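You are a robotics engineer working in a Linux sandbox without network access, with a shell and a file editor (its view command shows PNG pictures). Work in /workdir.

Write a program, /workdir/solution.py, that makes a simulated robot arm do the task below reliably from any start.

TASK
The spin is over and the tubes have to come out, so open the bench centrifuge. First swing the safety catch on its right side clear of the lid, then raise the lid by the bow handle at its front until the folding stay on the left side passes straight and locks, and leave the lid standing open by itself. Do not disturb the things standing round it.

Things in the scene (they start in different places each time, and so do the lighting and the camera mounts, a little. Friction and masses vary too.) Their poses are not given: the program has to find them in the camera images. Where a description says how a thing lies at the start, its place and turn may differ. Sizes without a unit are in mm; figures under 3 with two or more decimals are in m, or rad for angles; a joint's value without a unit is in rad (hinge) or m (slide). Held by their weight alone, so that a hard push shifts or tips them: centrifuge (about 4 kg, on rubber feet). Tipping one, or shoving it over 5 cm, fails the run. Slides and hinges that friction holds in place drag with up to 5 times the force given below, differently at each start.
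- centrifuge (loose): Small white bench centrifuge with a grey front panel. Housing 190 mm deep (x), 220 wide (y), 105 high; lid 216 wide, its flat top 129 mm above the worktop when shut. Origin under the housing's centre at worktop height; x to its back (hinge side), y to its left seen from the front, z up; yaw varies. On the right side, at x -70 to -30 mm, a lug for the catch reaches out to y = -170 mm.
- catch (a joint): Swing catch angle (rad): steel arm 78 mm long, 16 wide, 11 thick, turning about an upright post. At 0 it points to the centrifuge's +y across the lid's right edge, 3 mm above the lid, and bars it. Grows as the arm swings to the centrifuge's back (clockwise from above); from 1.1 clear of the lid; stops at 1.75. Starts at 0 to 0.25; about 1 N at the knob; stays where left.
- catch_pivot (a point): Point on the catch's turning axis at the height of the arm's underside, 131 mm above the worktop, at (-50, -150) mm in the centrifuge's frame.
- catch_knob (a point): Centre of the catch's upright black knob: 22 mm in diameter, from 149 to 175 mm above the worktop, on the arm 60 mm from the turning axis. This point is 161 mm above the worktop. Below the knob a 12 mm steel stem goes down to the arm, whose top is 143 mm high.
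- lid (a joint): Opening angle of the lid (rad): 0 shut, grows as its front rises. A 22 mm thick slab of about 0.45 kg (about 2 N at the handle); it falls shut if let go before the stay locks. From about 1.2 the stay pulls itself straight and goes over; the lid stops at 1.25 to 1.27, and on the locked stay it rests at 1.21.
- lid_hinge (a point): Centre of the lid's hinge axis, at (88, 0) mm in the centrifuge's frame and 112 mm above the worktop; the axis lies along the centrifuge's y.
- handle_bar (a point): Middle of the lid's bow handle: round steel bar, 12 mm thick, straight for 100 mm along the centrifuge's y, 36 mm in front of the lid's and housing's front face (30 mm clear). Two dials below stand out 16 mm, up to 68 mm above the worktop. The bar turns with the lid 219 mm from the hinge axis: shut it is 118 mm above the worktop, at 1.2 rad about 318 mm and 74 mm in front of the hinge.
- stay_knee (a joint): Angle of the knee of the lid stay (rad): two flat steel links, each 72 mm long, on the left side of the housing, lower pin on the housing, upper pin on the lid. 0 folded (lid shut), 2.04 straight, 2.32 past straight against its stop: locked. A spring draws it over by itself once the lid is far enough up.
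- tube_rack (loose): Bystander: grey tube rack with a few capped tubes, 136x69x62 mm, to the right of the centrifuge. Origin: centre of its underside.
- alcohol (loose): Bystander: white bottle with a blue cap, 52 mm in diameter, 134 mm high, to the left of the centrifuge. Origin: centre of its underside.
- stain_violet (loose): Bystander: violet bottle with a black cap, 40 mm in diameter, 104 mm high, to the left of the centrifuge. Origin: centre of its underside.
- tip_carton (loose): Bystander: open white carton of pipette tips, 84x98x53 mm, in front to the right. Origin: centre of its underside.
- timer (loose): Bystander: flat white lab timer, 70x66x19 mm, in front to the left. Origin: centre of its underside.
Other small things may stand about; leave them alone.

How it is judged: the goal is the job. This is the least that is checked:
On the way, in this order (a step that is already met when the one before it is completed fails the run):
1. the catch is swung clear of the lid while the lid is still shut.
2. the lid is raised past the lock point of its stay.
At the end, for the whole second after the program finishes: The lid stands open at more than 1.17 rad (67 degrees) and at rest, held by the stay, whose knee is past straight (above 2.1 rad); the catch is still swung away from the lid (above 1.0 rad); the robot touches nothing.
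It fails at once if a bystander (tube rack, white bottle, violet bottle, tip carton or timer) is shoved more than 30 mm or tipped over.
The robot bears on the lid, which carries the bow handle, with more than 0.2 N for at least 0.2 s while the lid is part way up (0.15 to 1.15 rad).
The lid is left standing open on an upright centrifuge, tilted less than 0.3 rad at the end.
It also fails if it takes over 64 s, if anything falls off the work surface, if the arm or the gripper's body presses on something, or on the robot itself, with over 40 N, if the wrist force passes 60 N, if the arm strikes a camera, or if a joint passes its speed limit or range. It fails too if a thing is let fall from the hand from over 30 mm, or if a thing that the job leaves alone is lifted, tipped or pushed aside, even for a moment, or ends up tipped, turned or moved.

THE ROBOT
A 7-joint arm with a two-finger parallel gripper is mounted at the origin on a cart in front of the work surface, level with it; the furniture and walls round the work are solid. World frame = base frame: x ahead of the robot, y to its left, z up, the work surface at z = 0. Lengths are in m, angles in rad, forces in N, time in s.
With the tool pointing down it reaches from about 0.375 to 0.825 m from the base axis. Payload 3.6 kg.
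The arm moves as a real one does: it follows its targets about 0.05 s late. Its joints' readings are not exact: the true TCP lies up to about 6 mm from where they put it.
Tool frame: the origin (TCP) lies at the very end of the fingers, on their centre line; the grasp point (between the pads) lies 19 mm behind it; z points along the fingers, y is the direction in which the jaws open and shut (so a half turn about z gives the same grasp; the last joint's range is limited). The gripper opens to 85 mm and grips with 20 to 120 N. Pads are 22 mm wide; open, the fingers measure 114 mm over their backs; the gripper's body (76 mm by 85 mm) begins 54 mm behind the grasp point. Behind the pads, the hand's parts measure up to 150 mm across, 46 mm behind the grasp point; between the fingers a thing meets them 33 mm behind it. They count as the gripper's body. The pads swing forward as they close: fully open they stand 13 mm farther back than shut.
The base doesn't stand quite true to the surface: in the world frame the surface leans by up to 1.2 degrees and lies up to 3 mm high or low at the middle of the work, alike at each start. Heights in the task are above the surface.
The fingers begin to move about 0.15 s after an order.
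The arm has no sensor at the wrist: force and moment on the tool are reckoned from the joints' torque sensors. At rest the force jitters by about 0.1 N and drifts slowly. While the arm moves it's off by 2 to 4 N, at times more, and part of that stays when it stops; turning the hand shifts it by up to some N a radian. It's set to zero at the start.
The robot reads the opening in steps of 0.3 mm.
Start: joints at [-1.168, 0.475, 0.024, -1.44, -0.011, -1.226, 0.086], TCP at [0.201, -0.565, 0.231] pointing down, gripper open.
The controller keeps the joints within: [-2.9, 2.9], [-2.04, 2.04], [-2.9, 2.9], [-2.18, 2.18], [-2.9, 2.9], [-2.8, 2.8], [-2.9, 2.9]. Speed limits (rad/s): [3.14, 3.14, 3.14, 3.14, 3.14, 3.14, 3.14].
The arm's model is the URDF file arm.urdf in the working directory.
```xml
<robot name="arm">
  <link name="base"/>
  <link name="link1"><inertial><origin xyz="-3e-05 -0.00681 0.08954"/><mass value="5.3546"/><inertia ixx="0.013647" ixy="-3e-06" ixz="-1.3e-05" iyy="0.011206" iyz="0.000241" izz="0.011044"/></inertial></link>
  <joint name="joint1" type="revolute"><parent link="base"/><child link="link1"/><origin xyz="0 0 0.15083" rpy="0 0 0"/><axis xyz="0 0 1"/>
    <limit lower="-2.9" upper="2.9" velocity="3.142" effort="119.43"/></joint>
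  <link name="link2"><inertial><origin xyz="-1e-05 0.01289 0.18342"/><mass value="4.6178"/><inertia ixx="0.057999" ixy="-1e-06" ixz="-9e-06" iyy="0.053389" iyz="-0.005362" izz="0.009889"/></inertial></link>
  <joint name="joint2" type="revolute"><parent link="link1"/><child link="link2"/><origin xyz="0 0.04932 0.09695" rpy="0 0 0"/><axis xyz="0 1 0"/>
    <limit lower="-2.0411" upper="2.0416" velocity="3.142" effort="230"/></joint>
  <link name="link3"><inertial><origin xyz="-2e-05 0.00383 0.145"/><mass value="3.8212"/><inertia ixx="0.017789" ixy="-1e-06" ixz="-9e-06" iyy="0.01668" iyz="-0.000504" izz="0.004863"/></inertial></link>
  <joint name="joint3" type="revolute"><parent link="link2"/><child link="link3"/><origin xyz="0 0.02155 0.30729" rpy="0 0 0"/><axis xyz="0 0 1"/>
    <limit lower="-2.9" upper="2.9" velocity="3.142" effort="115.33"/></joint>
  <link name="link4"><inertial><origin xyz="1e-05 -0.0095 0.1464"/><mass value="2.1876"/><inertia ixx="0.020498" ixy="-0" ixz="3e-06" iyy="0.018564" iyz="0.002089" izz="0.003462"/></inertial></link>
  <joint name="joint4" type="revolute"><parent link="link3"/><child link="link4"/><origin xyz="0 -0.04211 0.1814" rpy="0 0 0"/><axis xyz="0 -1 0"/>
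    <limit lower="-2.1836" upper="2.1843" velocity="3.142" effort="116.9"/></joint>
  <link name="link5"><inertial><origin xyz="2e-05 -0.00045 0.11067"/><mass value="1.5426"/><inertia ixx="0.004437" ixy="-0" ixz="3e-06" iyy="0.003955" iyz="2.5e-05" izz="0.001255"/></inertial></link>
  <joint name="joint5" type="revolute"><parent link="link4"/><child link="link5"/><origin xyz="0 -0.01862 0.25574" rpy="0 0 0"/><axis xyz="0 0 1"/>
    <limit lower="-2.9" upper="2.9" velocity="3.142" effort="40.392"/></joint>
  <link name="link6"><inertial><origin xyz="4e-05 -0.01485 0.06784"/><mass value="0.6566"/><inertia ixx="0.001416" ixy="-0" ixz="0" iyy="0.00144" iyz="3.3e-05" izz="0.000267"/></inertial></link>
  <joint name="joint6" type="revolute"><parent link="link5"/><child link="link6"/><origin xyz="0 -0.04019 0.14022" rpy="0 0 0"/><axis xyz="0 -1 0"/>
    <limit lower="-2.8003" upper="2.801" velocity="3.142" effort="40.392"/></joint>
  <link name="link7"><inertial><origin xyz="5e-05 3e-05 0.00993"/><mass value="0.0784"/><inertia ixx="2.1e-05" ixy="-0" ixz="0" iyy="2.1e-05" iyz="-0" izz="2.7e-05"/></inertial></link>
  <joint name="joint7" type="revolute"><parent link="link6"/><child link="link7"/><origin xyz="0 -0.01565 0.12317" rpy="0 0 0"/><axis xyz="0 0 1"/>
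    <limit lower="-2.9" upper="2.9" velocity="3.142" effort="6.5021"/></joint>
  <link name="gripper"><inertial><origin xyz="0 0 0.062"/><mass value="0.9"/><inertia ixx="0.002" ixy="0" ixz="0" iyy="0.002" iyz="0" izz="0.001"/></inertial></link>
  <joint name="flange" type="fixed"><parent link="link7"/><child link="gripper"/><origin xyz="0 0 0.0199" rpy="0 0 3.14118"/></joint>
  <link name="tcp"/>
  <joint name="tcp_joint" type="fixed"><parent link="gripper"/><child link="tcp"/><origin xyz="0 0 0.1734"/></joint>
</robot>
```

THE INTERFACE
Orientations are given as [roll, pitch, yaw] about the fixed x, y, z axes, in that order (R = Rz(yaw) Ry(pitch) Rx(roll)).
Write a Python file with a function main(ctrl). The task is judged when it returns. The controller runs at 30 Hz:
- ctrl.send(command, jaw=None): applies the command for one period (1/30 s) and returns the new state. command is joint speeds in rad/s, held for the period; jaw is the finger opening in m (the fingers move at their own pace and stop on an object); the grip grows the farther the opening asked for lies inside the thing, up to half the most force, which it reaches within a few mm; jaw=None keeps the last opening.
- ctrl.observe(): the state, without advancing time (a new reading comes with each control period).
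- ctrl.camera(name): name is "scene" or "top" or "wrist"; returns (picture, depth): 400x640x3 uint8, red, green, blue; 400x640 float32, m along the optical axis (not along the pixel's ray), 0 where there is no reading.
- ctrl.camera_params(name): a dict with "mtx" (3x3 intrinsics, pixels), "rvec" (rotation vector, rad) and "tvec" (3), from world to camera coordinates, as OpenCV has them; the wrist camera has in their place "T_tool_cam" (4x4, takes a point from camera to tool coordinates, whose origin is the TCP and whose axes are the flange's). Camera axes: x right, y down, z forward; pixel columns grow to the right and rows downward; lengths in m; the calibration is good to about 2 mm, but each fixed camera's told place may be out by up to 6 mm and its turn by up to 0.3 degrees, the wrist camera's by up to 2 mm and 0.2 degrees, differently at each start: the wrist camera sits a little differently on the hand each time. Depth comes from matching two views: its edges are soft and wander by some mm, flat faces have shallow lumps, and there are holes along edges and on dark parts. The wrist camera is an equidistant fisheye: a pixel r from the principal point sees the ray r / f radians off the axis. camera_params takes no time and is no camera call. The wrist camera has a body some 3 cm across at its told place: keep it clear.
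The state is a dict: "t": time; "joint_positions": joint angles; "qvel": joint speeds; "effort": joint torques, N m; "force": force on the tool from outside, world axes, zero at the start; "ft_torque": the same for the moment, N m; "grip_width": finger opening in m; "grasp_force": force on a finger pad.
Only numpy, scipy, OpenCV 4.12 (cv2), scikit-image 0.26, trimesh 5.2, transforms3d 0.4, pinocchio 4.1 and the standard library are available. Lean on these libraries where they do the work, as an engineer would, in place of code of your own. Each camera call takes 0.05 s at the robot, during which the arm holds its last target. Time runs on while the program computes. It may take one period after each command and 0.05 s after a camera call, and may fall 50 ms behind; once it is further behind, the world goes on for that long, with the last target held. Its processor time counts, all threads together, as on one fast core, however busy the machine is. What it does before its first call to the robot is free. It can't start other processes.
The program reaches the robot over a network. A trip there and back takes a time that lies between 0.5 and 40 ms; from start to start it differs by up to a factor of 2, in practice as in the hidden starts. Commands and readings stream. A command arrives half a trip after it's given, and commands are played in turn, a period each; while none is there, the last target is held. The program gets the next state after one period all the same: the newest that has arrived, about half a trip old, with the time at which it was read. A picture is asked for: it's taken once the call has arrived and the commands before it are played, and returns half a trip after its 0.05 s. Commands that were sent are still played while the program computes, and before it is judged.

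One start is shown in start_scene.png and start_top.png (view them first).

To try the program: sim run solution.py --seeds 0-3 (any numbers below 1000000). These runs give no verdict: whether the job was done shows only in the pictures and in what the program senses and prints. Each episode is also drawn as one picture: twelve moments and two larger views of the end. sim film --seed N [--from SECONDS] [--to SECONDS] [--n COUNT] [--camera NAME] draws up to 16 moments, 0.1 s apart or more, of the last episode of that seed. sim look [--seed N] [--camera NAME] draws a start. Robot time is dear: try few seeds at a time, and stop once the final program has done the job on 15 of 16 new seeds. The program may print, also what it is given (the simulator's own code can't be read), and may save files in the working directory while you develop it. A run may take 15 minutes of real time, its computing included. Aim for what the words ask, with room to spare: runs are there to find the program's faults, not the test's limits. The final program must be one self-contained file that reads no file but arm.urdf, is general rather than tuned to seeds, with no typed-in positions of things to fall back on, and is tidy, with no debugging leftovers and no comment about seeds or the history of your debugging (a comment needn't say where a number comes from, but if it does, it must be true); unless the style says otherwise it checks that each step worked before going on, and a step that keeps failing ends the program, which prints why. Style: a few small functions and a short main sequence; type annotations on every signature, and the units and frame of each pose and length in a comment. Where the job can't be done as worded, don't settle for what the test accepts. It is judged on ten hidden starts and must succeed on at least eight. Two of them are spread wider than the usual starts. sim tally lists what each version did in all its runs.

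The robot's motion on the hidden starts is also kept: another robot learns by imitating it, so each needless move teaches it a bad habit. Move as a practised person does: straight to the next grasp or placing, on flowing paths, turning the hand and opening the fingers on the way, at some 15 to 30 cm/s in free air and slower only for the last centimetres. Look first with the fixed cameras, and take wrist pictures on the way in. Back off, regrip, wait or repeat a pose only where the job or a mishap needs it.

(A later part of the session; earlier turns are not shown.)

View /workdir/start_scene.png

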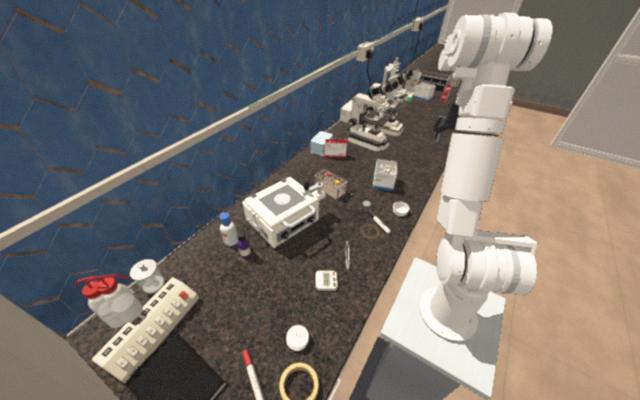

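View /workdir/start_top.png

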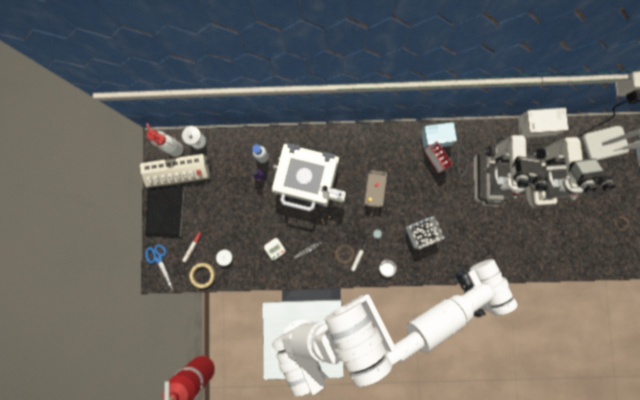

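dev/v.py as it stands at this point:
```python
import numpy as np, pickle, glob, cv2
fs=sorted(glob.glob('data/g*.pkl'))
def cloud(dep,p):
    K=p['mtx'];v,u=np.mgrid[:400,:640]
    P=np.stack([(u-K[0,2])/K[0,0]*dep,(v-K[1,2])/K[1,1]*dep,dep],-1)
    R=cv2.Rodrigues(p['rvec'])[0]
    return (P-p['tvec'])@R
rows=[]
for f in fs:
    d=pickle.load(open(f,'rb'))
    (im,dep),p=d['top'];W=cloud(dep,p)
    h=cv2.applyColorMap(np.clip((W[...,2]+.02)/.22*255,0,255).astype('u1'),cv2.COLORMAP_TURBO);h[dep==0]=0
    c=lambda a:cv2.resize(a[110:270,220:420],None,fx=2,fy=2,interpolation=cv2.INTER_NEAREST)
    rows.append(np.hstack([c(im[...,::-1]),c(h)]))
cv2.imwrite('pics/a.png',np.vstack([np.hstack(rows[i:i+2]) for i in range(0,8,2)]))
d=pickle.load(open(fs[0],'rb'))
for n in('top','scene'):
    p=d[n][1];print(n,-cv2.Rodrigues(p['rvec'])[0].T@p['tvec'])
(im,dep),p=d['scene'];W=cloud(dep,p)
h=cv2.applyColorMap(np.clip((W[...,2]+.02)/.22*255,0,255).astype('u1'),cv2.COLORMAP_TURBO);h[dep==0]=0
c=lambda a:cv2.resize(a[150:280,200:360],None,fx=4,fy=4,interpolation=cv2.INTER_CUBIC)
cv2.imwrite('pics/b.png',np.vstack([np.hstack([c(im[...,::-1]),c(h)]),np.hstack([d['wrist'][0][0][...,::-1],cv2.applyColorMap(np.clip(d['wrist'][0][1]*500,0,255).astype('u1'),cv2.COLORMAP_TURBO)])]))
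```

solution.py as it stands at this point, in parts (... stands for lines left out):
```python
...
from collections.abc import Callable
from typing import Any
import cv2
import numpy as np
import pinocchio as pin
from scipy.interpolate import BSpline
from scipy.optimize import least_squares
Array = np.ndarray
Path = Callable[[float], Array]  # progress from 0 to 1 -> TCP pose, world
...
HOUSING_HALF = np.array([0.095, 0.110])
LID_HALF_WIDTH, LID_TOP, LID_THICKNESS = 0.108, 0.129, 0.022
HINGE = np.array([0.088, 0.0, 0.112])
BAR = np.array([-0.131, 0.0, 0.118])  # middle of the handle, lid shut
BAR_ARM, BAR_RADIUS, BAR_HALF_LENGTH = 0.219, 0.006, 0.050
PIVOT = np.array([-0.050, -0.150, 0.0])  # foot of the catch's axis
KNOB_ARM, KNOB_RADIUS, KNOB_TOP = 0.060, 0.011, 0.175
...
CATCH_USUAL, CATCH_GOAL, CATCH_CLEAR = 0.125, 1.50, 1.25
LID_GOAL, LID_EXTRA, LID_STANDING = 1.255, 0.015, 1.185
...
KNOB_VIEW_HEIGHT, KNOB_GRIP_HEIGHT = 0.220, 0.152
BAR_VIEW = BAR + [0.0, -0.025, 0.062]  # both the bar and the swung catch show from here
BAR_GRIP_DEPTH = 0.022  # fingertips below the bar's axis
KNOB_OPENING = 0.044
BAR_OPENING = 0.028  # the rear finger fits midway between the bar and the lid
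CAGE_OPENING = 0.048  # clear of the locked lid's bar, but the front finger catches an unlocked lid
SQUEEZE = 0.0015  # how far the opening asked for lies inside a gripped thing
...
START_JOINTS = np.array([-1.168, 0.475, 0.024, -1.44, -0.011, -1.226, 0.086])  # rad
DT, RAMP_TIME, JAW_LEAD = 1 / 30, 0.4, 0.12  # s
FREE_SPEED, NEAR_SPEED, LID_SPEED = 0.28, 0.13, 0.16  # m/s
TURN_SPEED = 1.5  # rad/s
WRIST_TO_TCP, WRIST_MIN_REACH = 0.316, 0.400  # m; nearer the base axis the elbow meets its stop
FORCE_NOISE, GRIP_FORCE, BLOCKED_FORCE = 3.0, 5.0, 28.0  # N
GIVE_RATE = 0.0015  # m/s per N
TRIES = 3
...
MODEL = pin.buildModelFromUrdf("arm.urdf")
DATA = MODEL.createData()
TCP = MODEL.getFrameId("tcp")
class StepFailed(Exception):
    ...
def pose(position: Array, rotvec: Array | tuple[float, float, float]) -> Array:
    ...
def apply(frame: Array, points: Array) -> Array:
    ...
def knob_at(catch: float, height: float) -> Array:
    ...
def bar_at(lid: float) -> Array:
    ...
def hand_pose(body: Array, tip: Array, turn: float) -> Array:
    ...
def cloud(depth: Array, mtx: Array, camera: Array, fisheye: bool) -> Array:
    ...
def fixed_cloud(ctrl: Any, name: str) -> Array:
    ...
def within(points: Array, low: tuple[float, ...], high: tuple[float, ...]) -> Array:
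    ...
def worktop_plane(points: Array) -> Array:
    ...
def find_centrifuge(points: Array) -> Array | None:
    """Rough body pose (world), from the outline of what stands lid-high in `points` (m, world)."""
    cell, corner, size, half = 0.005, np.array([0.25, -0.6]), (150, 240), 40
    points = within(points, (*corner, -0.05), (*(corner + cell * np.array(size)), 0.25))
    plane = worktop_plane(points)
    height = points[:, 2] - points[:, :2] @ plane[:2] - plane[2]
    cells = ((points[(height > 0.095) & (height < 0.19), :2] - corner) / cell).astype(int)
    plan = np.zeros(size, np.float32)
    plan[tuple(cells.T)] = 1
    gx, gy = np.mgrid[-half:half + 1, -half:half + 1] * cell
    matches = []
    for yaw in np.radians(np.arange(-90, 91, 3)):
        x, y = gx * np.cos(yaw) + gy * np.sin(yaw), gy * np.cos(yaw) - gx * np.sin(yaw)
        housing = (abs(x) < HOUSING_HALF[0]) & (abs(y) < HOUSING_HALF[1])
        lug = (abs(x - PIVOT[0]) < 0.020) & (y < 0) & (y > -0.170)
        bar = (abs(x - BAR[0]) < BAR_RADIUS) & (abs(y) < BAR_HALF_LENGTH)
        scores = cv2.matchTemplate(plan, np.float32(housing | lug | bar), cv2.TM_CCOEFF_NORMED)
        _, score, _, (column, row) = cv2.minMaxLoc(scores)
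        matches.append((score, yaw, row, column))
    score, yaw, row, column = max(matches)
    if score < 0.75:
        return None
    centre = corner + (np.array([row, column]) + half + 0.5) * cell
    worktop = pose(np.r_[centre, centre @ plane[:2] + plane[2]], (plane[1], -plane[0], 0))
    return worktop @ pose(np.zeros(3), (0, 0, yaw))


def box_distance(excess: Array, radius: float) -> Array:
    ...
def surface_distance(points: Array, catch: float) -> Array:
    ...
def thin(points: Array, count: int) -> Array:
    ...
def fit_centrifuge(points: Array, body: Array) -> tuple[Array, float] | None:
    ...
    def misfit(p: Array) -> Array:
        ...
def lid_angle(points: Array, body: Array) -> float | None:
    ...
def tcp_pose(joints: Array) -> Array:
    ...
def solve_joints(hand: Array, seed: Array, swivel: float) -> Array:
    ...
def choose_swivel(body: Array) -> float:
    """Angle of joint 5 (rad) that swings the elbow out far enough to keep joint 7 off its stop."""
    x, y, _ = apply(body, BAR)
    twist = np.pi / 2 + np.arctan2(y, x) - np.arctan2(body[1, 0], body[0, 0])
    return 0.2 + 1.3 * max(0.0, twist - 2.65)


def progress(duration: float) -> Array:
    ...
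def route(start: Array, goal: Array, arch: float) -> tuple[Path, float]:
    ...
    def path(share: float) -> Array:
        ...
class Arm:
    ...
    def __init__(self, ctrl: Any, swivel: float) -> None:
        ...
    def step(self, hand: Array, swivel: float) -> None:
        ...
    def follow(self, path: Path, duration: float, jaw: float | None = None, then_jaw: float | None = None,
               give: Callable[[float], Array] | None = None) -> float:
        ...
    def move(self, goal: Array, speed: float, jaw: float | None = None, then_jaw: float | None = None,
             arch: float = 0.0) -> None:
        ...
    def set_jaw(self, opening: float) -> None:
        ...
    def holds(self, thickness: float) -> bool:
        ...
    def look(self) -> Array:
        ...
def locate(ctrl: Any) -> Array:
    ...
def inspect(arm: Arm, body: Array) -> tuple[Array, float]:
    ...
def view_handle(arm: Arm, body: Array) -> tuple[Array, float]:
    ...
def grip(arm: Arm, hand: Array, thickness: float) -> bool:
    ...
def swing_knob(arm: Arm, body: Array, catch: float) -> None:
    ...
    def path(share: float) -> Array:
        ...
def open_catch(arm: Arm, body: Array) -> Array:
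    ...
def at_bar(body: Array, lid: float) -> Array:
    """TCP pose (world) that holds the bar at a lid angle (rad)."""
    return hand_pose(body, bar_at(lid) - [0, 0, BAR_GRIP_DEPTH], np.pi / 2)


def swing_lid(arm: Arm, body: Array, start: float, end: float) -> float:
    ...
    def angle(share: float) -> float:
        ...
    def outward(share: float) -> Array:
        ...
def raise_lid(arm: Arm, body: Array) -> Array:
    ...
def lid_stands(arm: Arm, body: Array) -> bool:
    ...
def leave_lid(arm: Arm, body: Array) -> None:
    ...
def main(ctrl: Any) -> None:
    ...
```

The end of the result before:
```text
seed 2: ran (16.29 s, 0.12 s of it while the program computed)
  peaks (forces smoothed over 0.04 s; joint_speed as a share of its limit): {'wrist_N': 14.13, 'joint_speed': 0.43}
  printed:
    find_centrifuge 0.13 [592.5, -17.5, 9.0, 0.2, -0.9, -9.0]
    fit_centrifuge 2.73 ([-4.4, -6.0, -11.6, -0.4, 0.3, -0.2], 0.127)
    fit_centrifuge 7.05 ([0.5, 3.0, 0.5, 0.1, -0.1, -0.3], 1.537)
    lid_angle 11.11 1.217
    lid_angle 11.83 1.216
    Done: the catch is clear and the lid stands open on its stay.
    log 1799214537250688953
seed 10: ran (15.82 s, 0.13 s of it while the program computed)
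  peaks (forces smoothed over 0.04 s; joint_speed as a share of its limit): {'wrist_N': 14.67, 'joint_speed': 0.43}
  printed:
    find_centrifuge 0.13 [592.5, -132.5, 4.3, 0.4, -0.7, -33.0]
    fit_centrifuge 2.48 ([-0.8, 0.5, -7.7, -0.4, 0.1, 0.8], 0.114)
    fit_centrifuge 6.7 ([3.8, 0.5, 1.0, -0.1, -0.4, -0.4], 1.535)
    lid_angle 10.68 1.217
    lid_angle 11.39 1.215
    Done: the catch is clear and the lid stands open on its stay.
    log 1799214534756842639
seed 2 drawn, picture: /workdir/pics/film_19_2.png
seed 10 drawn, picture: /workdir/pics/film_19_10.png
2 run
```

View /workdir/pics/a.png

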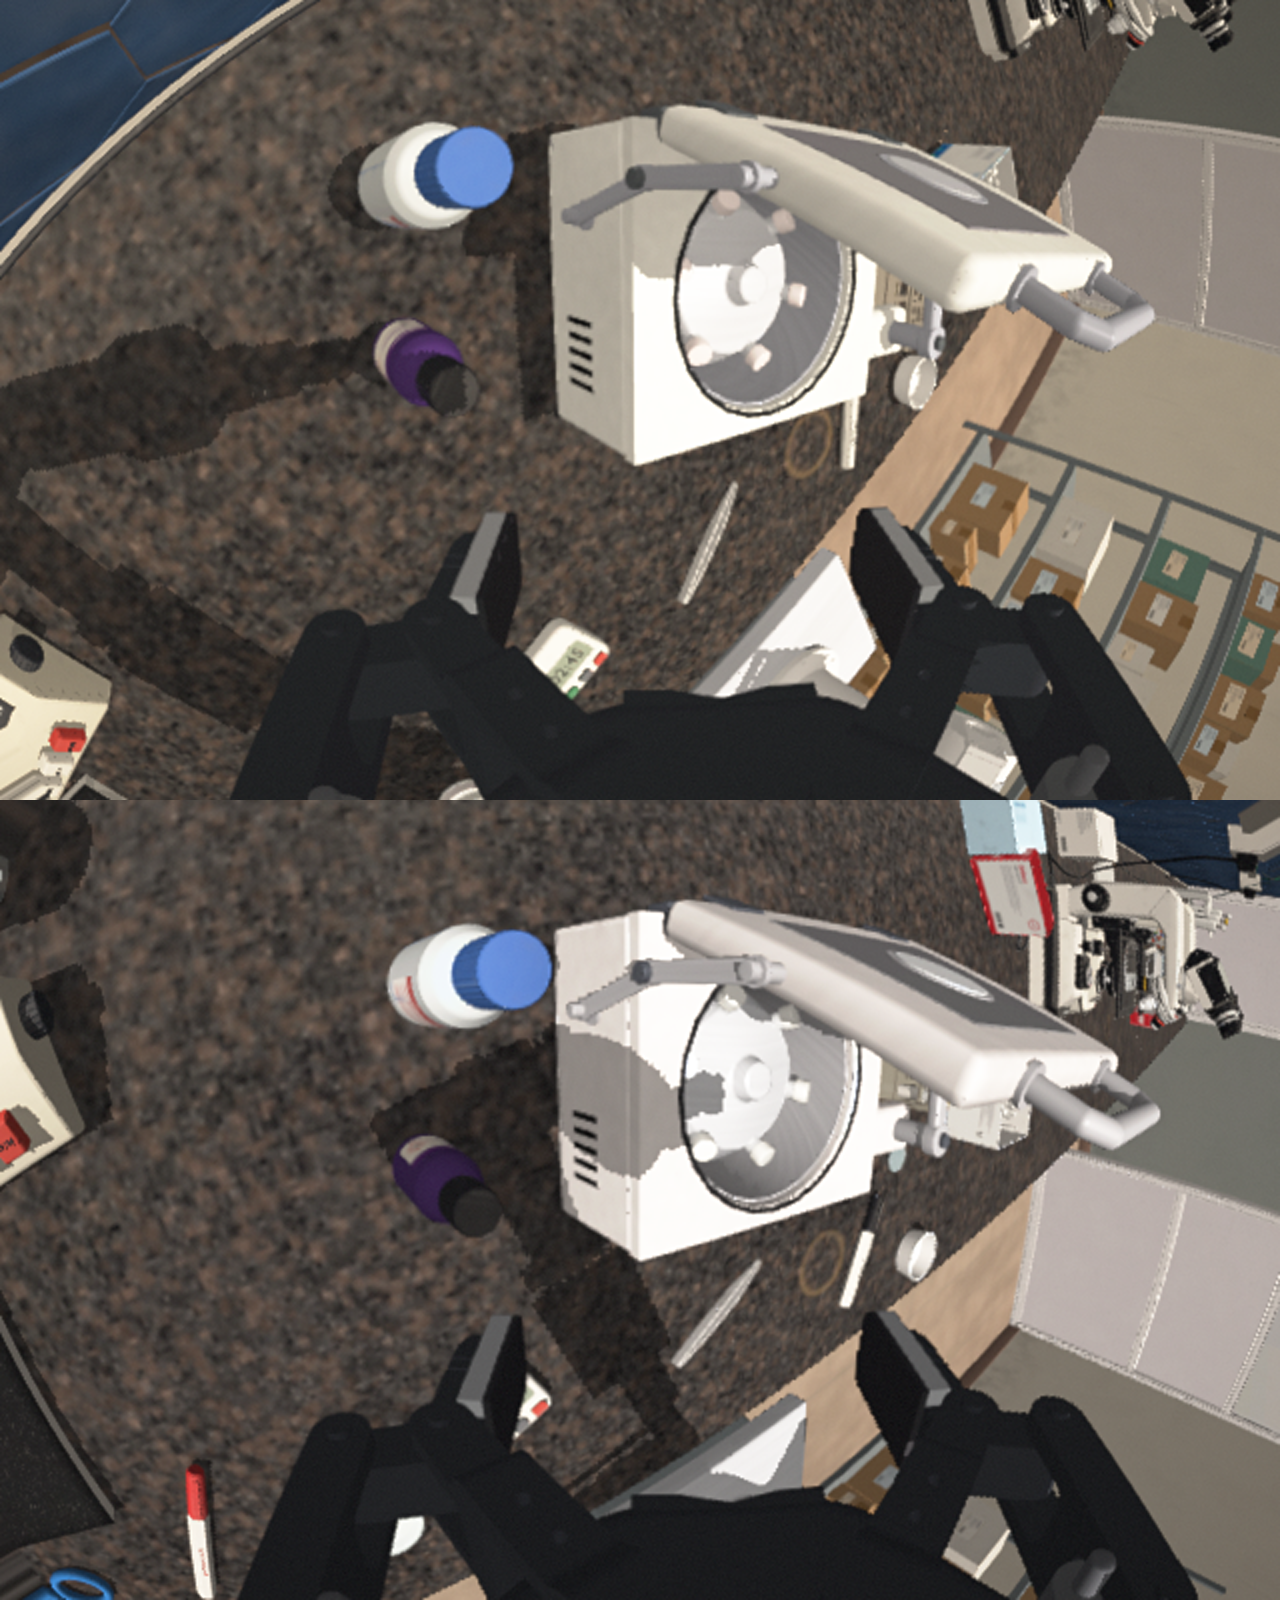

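```bash
cd /workdir; python - <<'E'
s=open('solution.py').read()
s=s.replace("return hand_pose(body, bar_at(lid) - [0, 0, BAR_GRIP_DEPTH], np.pi / 2)","return hand_pose(body, bar_at(lid), np.pi / 2) @ pose([0, 0, BAR_GRIP_DEPTH], (0, 0, 0))")
s=s.replace("np.array([0.25, -0.6]), (150, 240)","np.array([0.2, -0.6]), (160, 240)")
open('solution.py','w').write(s)
E
cat > dev/k2.py <<'E'
import sys,glob,pickle,itertools;sys.path[:0]=['.']
import solution as S;from solution import *
np.set_printoptions(linewidth=200,suppress=True,precision=3)
for f in sorted(glob.glob('data/g*.pkl')):
    d=pickle.load(open(f,'rb'))
    class C:
        camera=lambda s,n:d[n][0]
        camera_params=lambda s,n:d[n][1]
    a,b=[find_centrifuge(fixed_cloud(C(),n)) for n in('top','scene')]
    print(a[:3,3],None if b is None else ((np.linalg.inv(a)@b)[:3,3],pin.log3((np.linalg.inv(a)@b)[:3,:3])[2].round(2)))
P=fixed_cloud(C(),'scene')
for z in np.arange(.15,.8,.05):
    Q=within(P,(.7,-.3,z),(1.2,.3,z+.05));print(round(z,2),np.percentile(Q[:,0],[1,50]) if len(Q) else '')
class F:
    def __init__(s):s.q=START_JOINTS.copy();s.Q=[];s.V=[]
    def observe(s):return dict(joint_positions=s.q,grip_width=.085,force=np.zeros(3),grasp_force=20.)
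    def send(s,v,j):s.q=s.q+v*DT;s.Q.append(s.q);s.V.append(v);return s.observe()
Arm.holds=lambda s,t:True;Arm.set_jaw=lambda s,o:None;S.lid_stands=lambda a,b:True
for x,y,yaw in itertools.product((.47,.53,.62,.69),(-.2,0,.2),(-.9,-.2,.6)):
    B=pose([x,y,0],(0,-.013,yaw));c=F();it=iter([0.,1.5]);S.inspect=lambda a,b:(b,next(it));r='ok'
    arm=Arm(c,choose_swivel(B))
    try:open_catch(arm,B);raise_lid(arm,B);leave_lid(arm,B)
    except StepFailed as e:r='FAIL'
    print(x,y,yaw,r,len(c.Q),round(arm.swivel,2),np.abs(c.Q).max(0).round(2),np.abs(c.V).max(0).round(1),np.array(c.Q)[:,3].max().round(2))
E
python dev/k2.py
```

```text
[0.623 0.008 0.003] (array([ 0.004,  0.009, -0.   ]), np.float64(-0.0))
[ 0.593 -0.017  0.009] (array([-0.006,  0.004, -0.016]), np.float64(-0.0))
[ 0.623 -0.007 -0.006] (array([ 0.005, -0.001,  0.004]), np.float64(-0.0))
[0.552 0.023 0.003] (array([-0.011,  0.003, -0.004]), np.float64(-0.0))
[ 0.588  0.018 -0.003] (array([0.005, 0.005, 0.006]), np.float64(0.0))
[ 0.568  0.113 -0.007] (array([0.005, 0.005, 0.006]), np.float64(0.0))
[ 0.623 -0.002  0.006] (array([ 0.003,  0.011, -0.002]), np.float64(0.05))
[0.588 0.038 0.001] (array([-0.003,  0.004, -0.003]), np.float64(-0.05))
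[ 0.593 -0.132  0.004] None
[ 0.568 -0.057 -0.004] (array([-0.009,  0.007, -0.001]), np.float64(-0.0))
[ 0.532 -0.027  0.001] (array([ 0.003,  0.006, -0.   ]), np.float64(-0.05))
[0.562 0.003 0.003] (array([ 0.004,  0.005, -0.001]), np.float64(0.0))
0.15 [0.898 0.902]
0.2 [0.895 0.9  ]
0.25 [0.895 0.899]
0.3 [0.889 0.898]
0.35 [0.88  0.889]
0.4 [0.892 0.897]
0.45 [0.892 0.896]
0.5 [0.891 0.895]
0.55 [0.89  0.894]
0.6 [0.889 0.893]
0.65 [0.888 0.892]
0.7 [0.888 0.891]
0.75 [0.888 0.891]
0.47 -0.2 -0.9 ok 278 0.2 [1.17 0.47 0.65 2.08 0.2  1.47 2.15] [1.1 0.3 0.6 0.4 0.1 0.5 1.4] -1.31
0.47 -0.2 -0.2 ok 275 0.2 [1.17 0.56 0.62 2.08 0.2  1.48 1.3 ] [0.9 0.4 0.5 0.6 0.2 0.4 1.5] -1.31
0.47 -0.2 0.6 ok 278 0.2 [1.17 0.68 0.53 1.95 0.2  1.47 1.25] [0.7 0.5 0.3 0.7 0.1 0.4 1.6] -1.33
0.47 0 -0.9 ok 298 0.31 [1.17 0.47 0.96 2.04 0.31 1.46 2.56] [1.3 0.3 0.8 0.5 0.2 0.5 1.3] -1.39
0.47 0 -0.2 ok 293 0.2 [1.17 0.47 0.76 2.09 0.2  1.45 1.76] [1.2 0.3 0.6 0.5 0.1 0.7 1.4] -1.4
0.47 0 0.6 ok 295 0.2 [1.17 0.56 0.7  2.09 0.2  1.45 0.92] [0.9 0.4 0.5 0.6 0.1 0.5 1.6] -1.41
0.47 0.2 -0.9 ok 318 0.83 [1.46 0.87 1.48 1.91 0.83 1.7  2.53] [1.5 0.3 1.1 0.5 0.3 0.5 1.3] -1.23
0.47 0.2 -0.2 ok 313 0.2 [1.19 0.47 0.86 2.06 0.2  1.47 2.28] [1.5 0.4 0.8 0.5 0.1 0.5 1.3] -1.31
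0.47 0.2 0.6 ok 314 0.2 [1.17 0.56 0.63 2.08 0.2  1.47 1.31] [1.1 0.4 0.5 0.6 0.1 0.4 1.5] -1.31
0.53 -0.2 -0.9 ok 281 0.2 [1.17 0.5  0.53 1.94 0.2  1.52 2.17] [0.9 0.3 0.4 0.5 0.1 0.4 1.4] -1.16
0.53 -0.2 -0.2 ok 279 0.2 [1.17 0.64 0.5  1.99 0.2  1.52 1.35] [0.8 0.5 0.4 0.7 0.1 0.4 1.5] -1.15
0.53 -0.2 0.6 ok 283 0.2 [1.17 0.78 0.44 1.82 0.2  1.52 1.19] [0.7 0.5 0.3 0.8 0.1 0.4 1.6] -1.15
0.53 0 -0.9 ok 300 0.26 [1.17 0.49 0.77 1.92 0.26 1.5  2.56] [1.2 0.3 0.6 0.5 0.1 0.5 1.3] -1.26
0.53 0 -0.2 ok 296 0.2 [1.17 0.5  0.62 2.08 0.2  1.49 1.76] [1.  0.4 0.4 0.5 0.1 0.5 1.4] -1.26
0.53 0 0.6 ok 299 0.2 [1.17 0.66 0.54 2.02 0.2  1.49 0.92] [0.8 0.5 0.3 0.7 0.1 0.4 1.6] -1.27
0.53 0.2 -0.9 ok 320 0.74 [1.3  0.86 1.3  1.85 0.74 1.68 2.56] [1.4 0.3 1.  0.4 0.3 0.6 1.3] -1.08
0.53 0.2 -0.2 ok 315 0.2 [1.17 0.5  0.64 1.93 0.2  1.52 2.2 ] [1.2 0.4 0.6 0.5 0.1 0.4 1.4] -1.16
0.53 0.2 0.6 ok 317 0.2 [1.17 0.65 0.51 1.99 0.2  1.52 1.28] [0.9 0.5 0.4 0.7 0.1 0.4 1.5] -1.15
0.62 -0.2 -0.9 ok 287 0.2 [1.17 0.66 0.41 1.7  0.2  1.63 2.21] [0.7 0.3 0.3 0.5 0.1 0.5 1.4] -0.87
0.62 -0.2 -0.2 ok 286 0.2 [1.17 0.77 0.39 1.78 0.2  1.64 1.42] [0.7 0.5 0.3 0.8 0.1 0.5 1.5] -0.85
0.62 -0.2 0.6 ok 291 0.2 [1.17 0.95 0.35 1.61 0.2  1.63 1.11] [0.6 0.6 0.2 1.  0.1 0.5 1.6] -0.8
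0.62 0 -0.9 ok 304 0.21 [1.17 0.6  0.49 1.72 0.21 1.58 2.57] [0.9 0.3 0.4 0.4 0.1 0.5 1.3] -1.0
0.62 0 -0.2 ok 301 0.2 [1.17 0.64 0.45 1.85 0.2  1.59 1.74] [0.8 0.4 0.3 0.6 0.1 0.4 1.5] -0.98
0.62 0 0.6 ok 305 0.2 [1.17 0.82 0.4  1.79 0.2  1.58 0.94] [0.7 0.6 0.2 0.9 0.1 0.4 1.6] -0.99
0.62 0.2 -0.9 ok 323 0.64 [1.17 0.9  1.05 1.77 0.64 1.71 2.61] [1.2 0.3 0.8 0.4 0.2 0.5 1.3] -0.81
0.62 0.2 -0.2 ok 319 0.2 [1.17 0.66 0.45 1.78 0.2  1.64 2.12] [0.9 0.3 0.4 0.6 0.1 0.5 1.4] -0.86
0.62 0.2 0.6 ok 321 0.2 [1.17 0.82 0.39 1.76 0.2  1.64 1.25] [0.8 0.5 0.3 0.8 0.1 0.5 1.5] -0.85
0.69 -0.2 -0.9 ok 292 0.2 [1.17 0.83 0.34 1.5  0.2  1.78 2.23] [0.7 0.3 0.3 0.7 0.1 0.5 1.4] -0.53
0.69 -0.2 -0.2 ok 292 0.2 [1.17 0.9  0.33 1.59 0.2  1.8  1.49] [0.6 0.5 0.2 0.9 0.1 0.5 1.5] -0.5
0.69 -0.2 0.6 ok 297 0.2 [1.17 1.16 0.3  1.44 0.2  1.77 1.05] [0.6 0.9 0.2 1.5 0.1 0.7 1.6] -0.35
0.69 0 -0.9 ok 308 0.2 [1.17 0.74 0.38 1.66 0.2  1.7  2.56] [0.8 0.3 0.3 0.5 0.1 0.5 1.4] -0.71
0.69 0 -0.2 ok 306 0.2 [1.17 0.76 0.37 1.66 0.2  1.72 1.74] [0.7 0.4 0.3 0.7 0.1 0.5 1.5] -0.67
0.69 0 0.6 ok 310 0.2 [1.17 0.98 0.33 1.59 0.2  1.71 0.97] [0.6 0.7 0.2 1.1 0.1 0.5 1.6] -0.69
0.69 0.2 -0.9 ok 326 0.57 [1.17 0.95 0.87 1.72 0.57 1.81 2.65] [1.1 0.4 0.7 0.5 0.2 0.5 1.4] -0.5
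0.69 0.2 -0.2 ok 323 0.2 [1.17 0.84 0.36 1.72 0.2  1.79 2.08] [0.8 0.4 0.3 0.7 0.1 0.5 1.4] -0.51
0.69 0.2 0.6 ok 326 0.2 [1.17 0.97 0.33 1.65 0.2  1.79 1.26] [0.7 0.6 0.2 1.1 0.1 0.5 1.5] -0.51
```

```bash
cd /workdir; sed -i 's/0.2 + 1.3 \* max(0.0, twist - 2.65)/0.2 + max(0.0, twist - 2.65)/' solution.py; python dev/k2.py | grep -E -- "FAIL|0.2 -0.9"; (cat solution.py dev/wrap.txt; cat <<'E'
STAY=0
LID_GOAL,LID_EXTRA=1.186,0.07
_h=Arm.holds;_n=[0]
def _holds(s,t):
    _n[0]+=1;r=_h(s,t) and _n[0] not in(1,3);print('holds',_n[0],r);return r
Arm.holds=_holds
E
) > dev/t.py; sim run dev/t.py --seeds 3; cat solution.py
```

```text
0.47 -0.2 -0.9 ok 278 0.2 [1.17 0.47 0.65 2.08 0.2  1.47 2.15] [1.1 0.3 0.6 0.4 0.1 0.5 1.4] -1.31
0.47 0.2 -0.9 ok 318 0.69 [1.44 0.77 1.41 1.93 0.69 1.62 2.64] [1.6 0.3 1.1 0.5 0.3 0.5 1.3] -1.25
0.53 -0.2 -0.9 ok 281 0.2 [1.17 0.5  0.53 1.94 0.2  1.52 2.17] [0.9 0.3 0.4 0.5 0.1 0.4 1.4] -1.16
0.53 0.2 -0.9 ok 320 0.62 [1.26 0.79 1.22 1.86 0.62 1.62 2.66] [1.4 0.3 0.9 0.5 0.2 0.6 1.3] -1.1
0.62 -0.2 -0.9 ok 287 0.2 [1.17 0.66 0.41 1.7  0.2  1.63 2.21] [0.7 0.3 0.3 0.5 0.1 0.5 1.4] -0.87
0.62 0.2 -0.9 ok 323 0.53 [1.17 0.85 0.96 1.78 0.53 1.69 2.67] [1.2 0.3 0.7 0.4 0.2 0.5 1.3] -0.82
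0.69 -0.2 -0.9 ok 292 0.2 [1.17 0.83 0.34 1.5  0.2  1.78 2.23] [0.7 0.3 0.3 0.7 0.1 0.5 1.4] -0.53
0.69 0.2 -0.9 ok 326 0.48 [1.17 0.92 0.78 1.73 0.48 1.8  2.7 ] [1.1 0.4 0.6 0.6 0.2 0.5 1.4] -0.52
seed 3: ran (22.62 s, 0.28 s of it while the program computed)
  peaks (forces smoothed over 0.04 s; joint_speed as a share of its limit): {'wrist_N': 13.27, 'joint_speed': 0.5}
  printed:
    find_centrifuge 0.13 [622.5, 2.5, 3.3, -0.4, -0.7, 21.0]
    fit_centrifuge 2.98 ([3.0, 6.8, -5.3, 0.2, 0.2, 1.7], 0.004)
    holds 1 False
    fit_centrifuge 6.22 ([-0.1, 0.5, 0.5, 0.1, -0.2, -0.3], 0.02)
    fit_centrifuge 7.79 ([0.4, -0.7, -0.6, -0.1, 0.2, 0.5], -0.007)
    holds 2 True
    fit_centrifuge 12.05 ([-0.5, 1.1, 0.5, 0.1, -0.2, -0.6], 1.545)
    holds 3 False
    fit_centrifuge 14.87 ([0.2, -0.3, 0.2, -0.0, -0.1, -0.2], 1.542)
    holds 4 True
    holds 5 True
    lid_angle 18.83 1.161
    lid_angle 20.39 1.22
    lid_angle 21.12 1.22
    Done: the catch is clear and the lid stands open on its stay.
    log 1799214611470124938
seed 3 drawn, picture: /workdir/pics/film_20_3.png
1 run
"""Open the bench centrifuge: swing its catch clear, then raise the lid until the stay locks.

Lengths are in m, angles in rad, forces in N, times in s. Poses are 4x4 matrices. "World" is the
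robot's base frame; "body" is the centrifuge's frame (x to its back, y to its left, z up).
"""
from collections.abc import Callable
from typing import Any

import cv2
import numpy as np
import pinocchio as pin
from scipy.interpolate import BSpline
from scipy.optimize import least_squares

Array = np.ndarray
Path = Callable[[float], Array]  # progress from 0 to 1 -> TCP pose, world

# The centrifuge (m, body frame).
HOUSING_HALF = np.array([0.095, 0.110])
LID_HALF_WIDTH, LID_TOP, LID_THICKNESS = 0.108, 0.129, 0.022
HINGE = np.array([0.088, 0.0, 0.112])
BAR = np.array([-0.131, 0.0, 0.118])  # middle of the handle, lid shut
BAR_ARM, BAR_RADIUS, BAR_HALF_LENGTH = 0.219, 0.006, 0.050
PIVOT = np.array([-0.050, -0.150, 0.0])  # foot of the catch's axis
KNOB_ARM, KNOB_RADIUS, KNOB_TOP = 0.060, 0.011, 0.175

# Angles of the catch and the lid (rad).
CATCH_USUAL, CATCH_GOAL, CATCH_CLEAR = 0.125, 1.50, 1.25
LID_GOAL, LID_EXTRA, LID_STANDING = 1.255, 0.015, 1.185

# Places of the TCP (m, body frame) and finger openings (m).
KNOB_VIEW_HEIGHT, KNOB_GRIP_HEIGHT = 0.220, 0.152
BAR_VIEW = BAR + [0.0, -0.025, 0.062]  # both the bar and the swung catch show from here
BAR_GRIP_DEPTH = 0.022  # fingertips below the bar's axis
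KNOB_OPENING = 0.044
BAR_OPENING = 0.028  # the rear finger fits midway between the bar and the lid
CAGE_OPENING = 0.048  # clear of the locked lid's bar, but the front finger catches an unlocked lid
SQUEEZE = 0.0015  # how far the opening asked for lies inside a gripped thing

# The robot.
START_JOINTS = np.array([-1.168, 0.475, 0.024, -1.44, -0.011, -1.226, 0.086])  # rad
DT, RAMP_TIME, JAW_LEAD = 1 / 30, 0.4, 0.12  # s
FREE_SPEED, NEAR_SPEED, LID_SPEED = 0.28, 0.13, 0.16  # m/s
TURN_SPEED = 1.5  # rad/s
WRIST_TO_TCP, WRIST_MIN_REACH = 0.316, 0.400  # m; nearer the base axis the elbow meets its stop
FORCE_NOISE, GRIP_FORCE, BLOCKED_FORCE = 3.0, 5.0, 28.0  # N
GIVE_RATE = 0.0015  # m/s per N
TRIES = 3

cv2.setNumThreads(1)
MODEL = pin.buildModelFromUrdf("arm.urdf")
DATA = MODEL.createData()
TCP = MODEL.getFrameId("tcp")


class StepFailed(Exception):
    """A step cannot be done; the message says why."""


# ---------------------------------------------------------------- geometry

def pose(position: Array, rotvec: Array | tuple[float, float, float]) -> Array:
    """Pose from a position (m) and a rotation vector (rad), both in the parent frame."""
    return pin.SE3(pin.exp3(np.asarray(rotvec, float)), np.asarray(position, float)).homogeneous


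def apply(frame: Array, points: Array) -> Array:
    """Points (m) given in `frame`, expressed in that frame's parent."""
    return points @ frame[:3, :3].T + frame[:3, 3]


def knob_at(catch: float, height: float) -> Array:
    """Point on the knob's axis (m, body frame) at a catch angle (rad) and height (m)."""
    return PIVOT + [KNOB_ARM * np.sin(catch), KNOB_ARM * np.cos(catch), height]


def bar_at(lid: float) -> Array:
    """Middle of the handle bar (m, body frame) at a lid angle (rad)."""
    return apply(pose(HINGE, (0, lid, 0)), BAR - HINGE)


def hand_pose(body: Array, tip: Array, turn: float) -> Array:
    """TCP pose (world) pointing down at `tip` (m, body frame), turned clockwise by `turn` (rad).

    At turn 0 the jaws open along the body's y. Close to the base the hand leans outwards.
    """
    hand = body @ pose(tip, (0, 0, -turn)) @ pose(np.zeros(3), (np.pi, 0, 0))
    x, y = hand[:2, 3]
    reach = np.hypot(x, y)
    lean = np.arcsin(max(0.0, WRIST_MIN_REACH - reach) / WRIST_TO_TCP)
    hand[:3, :3] = pin.exp3(np.array([-y, x, 0.0]) * lean / reach) @ hand[:3, :3]
    return hand


# ---------------------------------------------------------------- perception

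def cloud(depth: Array, mtx: Array, camera: Array, fisheye: bool) -> Array:
    """Depth picture as points (m) in the frame in which the pose `camera` is given."""
    v, u = np.nonzero(depth > 0)
    ray = np.c_[(u - mtx[0, 2]) / mtx[0, 0], (v - mtx[1, 2]) / mtx[1, 1], np.ones(len(u))]
    if fisheye:
        angle = np.maximum(np.hypot(ray[:, 0], ray[:, 1]), 1e-9)
        ray[:, :2] *= (np.tan(angle) / angle)[:, None]
    return apply(camera, ray * depth[v, u, None])


def fixed_cloud(ctrl: Any, name: str) -> Array:
    """Points (m, world) seen by a fixed camera."""
    params = ctrl.camera_params(name)
    camera = np.linalg.inv(pose(params["tvec"], params["rvec"]))
    return cloud(ctrl.camera(name)[1], params["mtx"], camera, False)


def within(points: Array, low: tuple[float, ...], high: tuple[float, ...]) -> Array:
    """The points inside a box with corners `low` and `high` (m, the points' frame)."""
    for axis in (2, 1, 0):
        points = points[(points[:, axis] > low[axis]) & (points[:, axis] < high[axis])]
    return points


def worktop_plane(points: Array) -> Array:
    """Coefficients (a, b, c) of the worktop z = a x + b y + c (m, world)."""
    rows = np.c_[points[:, :2], np.ones(len(points))]
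    plane = np.zeros(3)
    for tolerance in (0.04, 0.015, 0.008):
        near = np.abs(points[:, 2] - rows @ plane) < tolerance
        plane = np.linalg.lstsq(rows[near], points[near, 2], rcond=None)[0]
    return plane


def find_centrifuge(points: Array) -> Array | None:
    """Rough body pose (world), from the outline of what stands lid-high in `points` (m, world)."""
    cell, corner, size, half = 0.005, np.array([0.2, -0.6]), (160, 240), 40
    points = within(points, (*corner, -0.05), (*(corner + cell * np.array(size)), 0.25))
    plane = worktop_plane(points)
    height = points[:, 2] - points[:, :2] @ plane[:2] - plane[2]
    cells = ((points[(height > 0.095) & (height < 0.19), :2] - corner) / cell).astype(int)
    plan = np.zeros(size, np.float32)
    plan[tuple(cells.T)] = 1
    gx, gy = np.mgrid[-half:half + 1, -half:half + 1] * cell
    matches = []
    for yaw in np.radians(np.arange(-90, 91, 3)):
        x, y = gx * np.cos(yaw) + gy * np.sin(yaw), gy * np.cos(yaw) - gx * np.sin(yaw)
        housing = (abs(x) < HOUSING_HALF[0]) & (abs(y) < HOUSING_HALF[1])
        lug = (abs(x - PIVOT[0]) < 0.020) & (y < 0) & (y > -0.170)
        bar = (abs(x - BAR[0]) < BAR_RADIUS) & (abs(y) < BAR_HALF_LENGTH)
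        scores = cv2.matchTemplate(plan, np.float32(housing | lug | bar), cv2.TM_CCOEFF_NORMED)
        _, score, _, (column, row) = cv2.minMaxLoc(scores)
        matches.append((score, yaw, row, column))
    score, yaw, row, column = max(matches)
    if score < 0.75:
        return None
    centre = corner + (np.array([row, column]) + half + 0.5) * cell
    worktop = pose(np.r_[centre, centre @ plane[:2] + plane[2]], (plane[1], -plane[0], 0))
    return worktop @ pose(np.zeros(3), (0, 0, yaw))


def box_distance(excess: Array, radius: float) -> Array:
    """Signed distance (m) to a box with rounded edges, given how far (m) points lie past its faces."""
    excess = excess + radius
    return np.linalg.norm(np.maximum(excess, 0), axis=1) + np.minimum(excess.max(axis=1), 0) - radius


def surface_distance(points: Array, catch: float) -> Array:
    """Distance (m) of points (m, body frame) from the shut lid, its bar and the catch."""
    x, y, z = points.T
    along, across, _ = apply(pose(np.zeros(3), (0, 0, catch - np.pi / 2)), points - PIVOT).T
    lid = box_distance(np.c_[-HOUSING_HALF[0] - x, abs(y) - LID_HALF_WIDTH, z - LID_TOP], 0.005)
    bar = np.hypot(x - BAR[0], z - BAR[2]) - BAR_RADIUS
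    arm = box_distance(np.c_[abs(along - 0.039) - 0.039, abs(across) - 0.008, abs(z - 0.137) - 0.0055], 0.002)
    knob = box_distance(np.c_[np.hypot(along - KNOB_ARM, across) - KNOB_RADIUS, z - KNOB_TOP], 0.002)
    return np.abs([lid, bar, arm, knob]).min(axis=0)


def thin(points: Array, count: int) -> Array:
    """At most `count` of the points, evenly picked."""
    return points[::len(points) // count + 1]


def fit_centrifuge(points: Array, body: Array) -> tuple[Array, float] | None:
    """Body pose (world) and catch angle (rad) fitted to wrist points (m, world), from a rough pose.

    None if the bar or the knob is out of view or the model does not fit.
    """
    local = within(apply(np.linalg.inv(body), points), (-0.16, -0.18, 0.085), (0.06, 0.125, 0.195))
    middle = within(local, (-0.07, -0.05, 0.10), (0.05, 0.08, 0.16))
    if len(middle) < 200:
        return None
    rise = np.array([0, 0, np.median(middle[:, 2]) - LID_TOP])
    local = local - rise
    bar = within(local, (-0.155, -0.04, 0.111), (-0.112, 0.04, 0.130))
    slab = within(local, (-0.11, -0.125, 0.120), (0.06, 0.125, 0.134))
    rim = slab[(slab[:, 0] < -0.083) | (abs(slab[:, 1]) > 0.096)]
    high = local[local[:, 2] > 0.138]
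    radius = np.linalg.norm((high - PIVOT)[:, :2], axis=1)
    high = high[(radius > 0.025) & (radius < 0.085)]
    knob = high[high[:, 2] > KNOB_TOP - 0.012]
    if len(bar) < 50 or len(knob) < 20:
        return None
    catch = float(np.arctan2(*(np.median(knob, axis=0) - PIVOT)[:2]))
    sample = np.vstack([thin(slab, 200), thin(rim, 400), thin(bar, 300), thin(high, 300)])

    def misfit(p: Array) -> Array:
        return surface_distance(apply(pose(p[:3], p[3:6]), sample), p[6])

    guess = np.array([BAR[0] - np.median(bar[:, 0]), 0, 0, 0, 0, 0, catch])
    for scale in (0.004, 0.001):
        fit = least_squares(misfit, guess, loss="cauchy", f_scale=scale, max_nfev=8,
                            x_scale=[0.001] * 3 + [0.01] * 3 + [0.02], ftol=1e-3)
        guess = fit.x
    if np.mean(fit.fun < 0.003) < 0.7:
        return None
    fitted = body @ pose(rise, (0, 0, 0)) @ np.linalg.inv(pose(guess[:3], guess[3:6]))
    return fitted, float(guess[6])


def lid_angle(points: Array, body: Array) -> float | None:
    """Lid angle (rad) from the stretch of bar beside the fingers in `points` (m, world), if in view."""
    local = within(apply(np.linalg.inv(body), points), (-0.16, -0.048, 0.10), (0.09, -0.025, 0.35))
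    front, up = HINGE[0] - local[:, 0], local[:, 2] - BAR_RADIUS - HINGE[2]  # the bar is seen from above
    on_bar = abs(np.hypot(front, up) - BAR_ARM) < 0.014
    if on_bar.sum() < 30:
        return None
    shut = np.arctan2(BAR[2] - HINGE[2], HINGE[0] - BAR[0])
    return float(np.median(np.arctan2(up, front)[on_bar]) - shut)


# ---------------------------------------------------------------- motion

def tcp_pose(joints: Array) -> Array:
    """TCP pose (world) at the given joint angles (rad)."""
    pin.framesForwardKinematics(MODEL, DATA, joints)
    return DATA.oMf[TCP].homogeneous.copy()


def solve_joints(hand: Array, seed: Array, swivel: float) -> Array:
    """Joint angles (rad) near `seed` for a TCP pose (world), with joint 5 held at `swivel` (rad)."""
    joints = seed.copy()
    joints[4] = swivel
    for _ in range(3):
        now = tcp_pose(joints)
        error = np.r_[hand[:3, 3] - now[:3, 3], pin.log3(hand[:3, :3] @ now[:3, :3].T)]
        jacobian = pin.computeFrameJacobian(MODEL, DATA, joints, TCP, pin.LOCAL_WORLD_ALIGNED)
        jacobian[:, 4] = 0
        joints += jacobian.T @ np.linalg.solve(jacobian @ jacobian.T + 1e-5 * np.eye(6), error)
    return joints


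def choose_swivel(body: Array) -> float:
    """Angle of joint 5 (rad) that swings the elbow out far enough to keep joint 7 off its stop."""
    x, y, _ = apply(body, BAR)
    twist = np.pi / 2 + np.arctan2(y, x) - np.arctan2(body[1, 0], body[0, 0])
    return 0.2 + max(0.0, twist - 2.65)


def progress(duration: float) -> Array:
    """Progress (0 to 1) at each control period of a move that cruises between two smooth ramps."""
    count = int(np.ceil(duration / DT))
    time = (np.arange(count) + 0.5) * DT
    ramp = np.minimum(np.minimum(time, time[::-1]) / min(RAMP_TIME, duration / 2), 1)
    travelled = np.cumsum(1 - np.cos(np.pi * ramp))
    return travelled / travelled[-1]


def route(start: Array, goal: Array, arch: float) -> tuple[Path, float]:
    """Path between two TCP poses (world), and its length (m).

    It is straight, or with `arch` (m) it leaves and arrives upright and passes that far over the higher end.
    """
    corners = np.linspace(start[:3, 3], goal[:3, 3], 4)
    if arch:
        corners[1:3] = corners[[0, 3]]
        corners[1:3, 2] = corners[:, 2].max() + arch
    line = BSpline([0, 0, 0, 0.5, 1, 1, 1], corners, 2)(np.linspace(0, 1, 400))
    length = np.r_[0, np.cumsum(np.linalg.norm(np.diff(line, axis=0), axis=1))]
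    turn = pin.log3(start[:3, :3].T @ goal[:3, :3])

    def path(share: float) -> Array:
        hand = start @ pose(np.zeros(3), share * turn)
        hand[:3, 3] = [np.interp(share * length[-1], length, axis) for axis in line.T]
        return hand

    return path, float(length[-1])


class Arm:
    """The robot, with the joint targets (rad) and the finger opening (m) last asked of it."""

    def __init__(self, ctrl: Any, swivel: float) -> None:
        """`swivel` (rad) is the angle that joint 5 takes up during the first move."""
        self.ctrl, self.swivel = ctrl, swivel
        self.state = ctrl.observe()
        self.jaw = float(self.state["grip_width"])
        # The controller adds the speeds to its own targets, from which the first readings differ slightly.
        read = np.array(self.state["joint_positions"])
        self.joints = np.where(abs(read - START_JOINTS) < 0.01, START_JOINTS, read)

    def step(self, hand: Array, swivel: float) -> None:
        """Aim for a TCP pose (world) and an angle of joint 5 (rad) for one control period."""
        joints = solve_joints(hand, self.joints, swivel)
        speeds = (joints - self.joints) / DT
        if np.any(abs(joints) > MODEL.upperPositionLimit - 0.005) or np.any(abs(speeds) > 0.9 * MODEL.velocityLimit):
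            raise StepFailed("the centrifuge stands out of the arm's reach")
        self.joints = joints
        self.state = self.ctrl.send(speeds, self.jaw)

    def follow(self, path: Path, duration: float, jaw: float | None = None, then_jaw: float | None = None,
               give: Callable[[float], Array] | None = None) -> float:
        """Run along a path in `duration` (s); returns the progress made, below 1 if the hand was blocked.

        The fingers change to `jaw` (m) on the way, and set off for `then_jaw` (m) as the hand arrives.
        `give` maps progress to a unit vector (world) along which the hand yields to force.
        """
        first_jaw, first_swivel, first_force = self.jaw, self.joints[4], self.state["force"].copy()
        yielded, shares = 0.0, progress(duration)
        for index, share in enumerate(shares):
            force = self.state["force"] - first_force
            if np.linalg.norm(force) > BLOCKED_FORCE and share < 0.99:
                return float(share)
            hand = path(share)
            if give is not None:
                push = force @ give(share)
                yielded += GIVE_RATE * DT * (push - np.clip(push, -FORCE_NOISE, FORCE_NOISE))
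                hand[:3, 3] += yielded * give(share)
            if then_jaw is not None and (len(shares) - index) * DT <= JAW_LEAD:
                self.jaw = then_jaw
            elif jaw is not None:
                self.jaw = first_jaw + share * (jaw - first_jaw)
            self.step(hand, first_swivel + share * (self.swivel - first_swivel))
        return 1.0

    def move(self, goal: Array, speed: float, jaw: float | None = None, then_jaw: float | None = None,
             arch: float = 0.0) -> None:
        """Go through free air to a TCP pose (world) at `speed` (m/s); see `follow` and `route`."""
        start = tcp_pose(self.joints)
        path, length = route(start, goal, arch)
        turn = np.linalg.norm(pin.log3(start[:3, :3].T @ goal[:3, :3]))
        if self.follow(path, max(length / speed, turn / TURN_SPEED) + RAMP_TIME, jaw, then_jaw) < 1:
            raise StepFailed("the hand ran into something")

    def set_jaw(self, opening: float) -> None:
        """Wait for the fingers to open to `opening` (m), or to close towards it until they grip."""
        self.jaw, closing = opening, opening < self.state["grip_width"] - 0.003
        for _ in range(30):
            before = self.state["grasp_force"]
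            self.state = self.ctrl.send(np.zeros(7), opening)
            gripping = min(before, self.state["grasp_force"]) > GRIP_FORCE
            if gripping if closing else self.state["grip_width"] > opening - 0.002:
                return

    def holds(self, thickness: float) -> bool:
        """Whether the fingers press on something of about this thickness (m)."""
        return self.state["grasp_force"] > GRIP_FORCE and abs(self.state["grip_width"] - thickness) < 0.004

    def look(self) -> Array:
        """Points (m, world) seen by the wrist camera."""
        params = self.ctrl.camera_params("wrist")
        before = self.ctrl.observe()["joint_positions"]
        depth = self.ctrl.camera("wrist")[1]
        self.state = self.ctrl.observe()
        hand = tcp_pose(0.3 * before + 0.7 * self.state["joint_positions"])
        return cloud(depth, params["mtx"], hand @ params["T_tool_cam"], True)


# ---------------------------------------------------------------- steps

def locate(ctrl: Any) -> Array:
    """Rough body pose (world) from the fixed cameras."""
    for name in ("top", "scene", "top"):
        body = find_centrifuge(fixed_cloud(ctrl, name))
        if body is not None:
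            return body
    raise StepFailed("the fixed cameras do not show the centrifuge")


def inspect(arm: Arm, body: Array) -> tuple[Array, float]:
    """Body pose (world) and catch angle (rad) from a wrist picture of the shut centrifuge."""
    for _ in range(TRIES):
        found = fit_centrifuge(arm.look(), body)
        if found is not None:
            return found
    raise StepFailed("the wrist camera does not show the shut centrifuge and its catch")


def view_handle(arm: Arm, body: Array) -> tuple[Array, float]:
    """Go to the viewpoint over the handle; returns the body pose (world) and catch angle (rad) seen."""
    arm.move(hand_pose(body, BAR_VIEW, np.pi / 2), FREE_SPEED, BAR_OPENING, arch=0.03)
    return inspect(arm, body)


def grip(arm: Arm, hand: Array, thickness: float) -> bool:
    """Go straight to a TCP pose (world) and close on a thing of `thickness` (m); whether it is held."""
    arm.move(hand, NEAR_SPEED, then_jaw=thickness - SQUEEZE)
    arm.set_jaw(thickness - SQUEEZE)
    return arm.holds(thickness)


def swing_knob(arm: Arm, body: Array, catch: float) -> None:
    """From above it, grip the knob at angle `catch` (rad), turn with it to CATCH_GOAL and let go."""
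    def path(share: float) -> Array:
        angle = catch + share * (CATCH_GOAL - catch)
        return hand_pose(body, knob_at(angle, KNOB_GRIP_HEIGHT), angle)

    if grip(arm, path(0), 2 * KNOB_RADIUS):
        duration = abs(CATCH_GOAL - catch) / TURN_SPEED + RAMP_TIME
        arm.follow(path, duration, then_jaw=KNOB_OPENING, give=lambda _: body[:3, 2])
    arm.set_jaw(KNOB_OPENING)


def open_catch(arm: Arm, body: Array) -> Array:
    """Swing the catch clear and end over the handle; returns the body pose (world) seen from there."""
    catch = CATCH_USUAL
    for _ in range(TRIES):
        arm.move(hand_pose(body, knob_at(catch, KNOB_VIEW_HEIGHT), catch), FREE_SPEED, KNOB_OPENING, arch=0.02)
        body, catch = inspect(arm, body)
        swing_knob(arm, body, catch)
        body, catch = view_handle(arm, body)
        if catch > CATCH_CLEAR:
            return body
    raise StepFailed(f"the catch will not swing clear: it stands at {catch:.2f} rad")


def at_bar(body: Array, lid: float) -> Array:
    """TCP pose (world) that holds the bar at a lid angle (rad)."""
    return hand_pose(body, bar_at(lid), np.pi / 2) @ pose([0, 0, BAR_GRIP_DEPTH], (0, 0, 0))


def swing_lid(arm: Arm, body: Array, start: float, end: float) -> float:
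    """Carry the gripped bar between two lid angles (rad), letting it turn in the pads; the angle reached."""
    def angle(share: float) -> float:
        return start + share * (end - start)

    def outward(share: float) -> Array:
        return body[:3, :3] @ (bar_at(angle(share)) - HINGE) / BAR_ARM

    offset = pose((tcp_pose(arm.joints) - at_bar(body, start))[:3, 3], (0, 0, 0))
    duration = abs(end - start) * BAR_ARM / LID_SPEED + RAMP_TIME
    return angle(arm.follow(lambda share: offset @ at_bar(body, angle(share)), duration, give=outward))


def raise_lid(arm: Arm, body: Array) -> Array:
    """From over the handle, grip it and raise the lid to its stop; returns the body pose (world) used."""
    for _ in range(TRIES):
        if grip(arm, at_bar(body, 0), 2 * BAR_RADIUS):
            reached = swing_lid(arm, body, 0, LID_GOAL)
            if arm.holds(2 * BAR_RADIUS):
                if reached > LID_STANDING:
                    return body
                swing_lid(arm, body, reached, 0)
        arm.set_jaw(BAR_OPENING)
        body, _ = view_handle(arm, body)
    raise StepFailed("the lid cannot be raised: the handle is missed, slips or is blocked")


def lid_stands(arm: Arm, body: Array) -> bool:
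    """Whether the wrist camera sees the lid as high as the locked stay holds it."""
    for _ in range(TRIES):
        angle = lid_angle(arm.look(), body)
        if angle is not None:
            return angle > LID_STANDING
    return False


def leave_lid(arm: Arm, body: Array) -> None:
    """Open the fingers round the raised bar, see that the stay holds the lid, and lift the hand clear."""
    for attempt in range(TRIES):
        if attempt:
            arm.set_jaw(2 * BAR_RADIUS - SQUEEZE)
            swing_lid(arm, body, LID_GOAL, LID_GOAL + LID_EXTRA)
        arm.set_jaw(CAGE_OPENING)
        if lid_stands(arm, body):
            arm.move(pose([0, 0, 0.06], (0, 0, 0)) @ tcp_pose(arm.joints), FREE_SPEED)
            if not lid_stands(arm, body):
                raise StepFailed("the lid did not stay up once the hand had left it")
            return
    raise StepFailed("the stay does not lock")


def main(ctrl: Any) -> None:
    try:
        body = locate(ctrl)
        arm = Arm(ctrl, choose_swivel(body))
        body = open_catch(arm, body)
        body = raise_lid(arm, body)
        leave_lid(arm, body)
        print("Done: the catch is clear and the lid stands open on its stay.")
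    except StepFailed as failure:
        print(f"Stopped: {failure}.")
```

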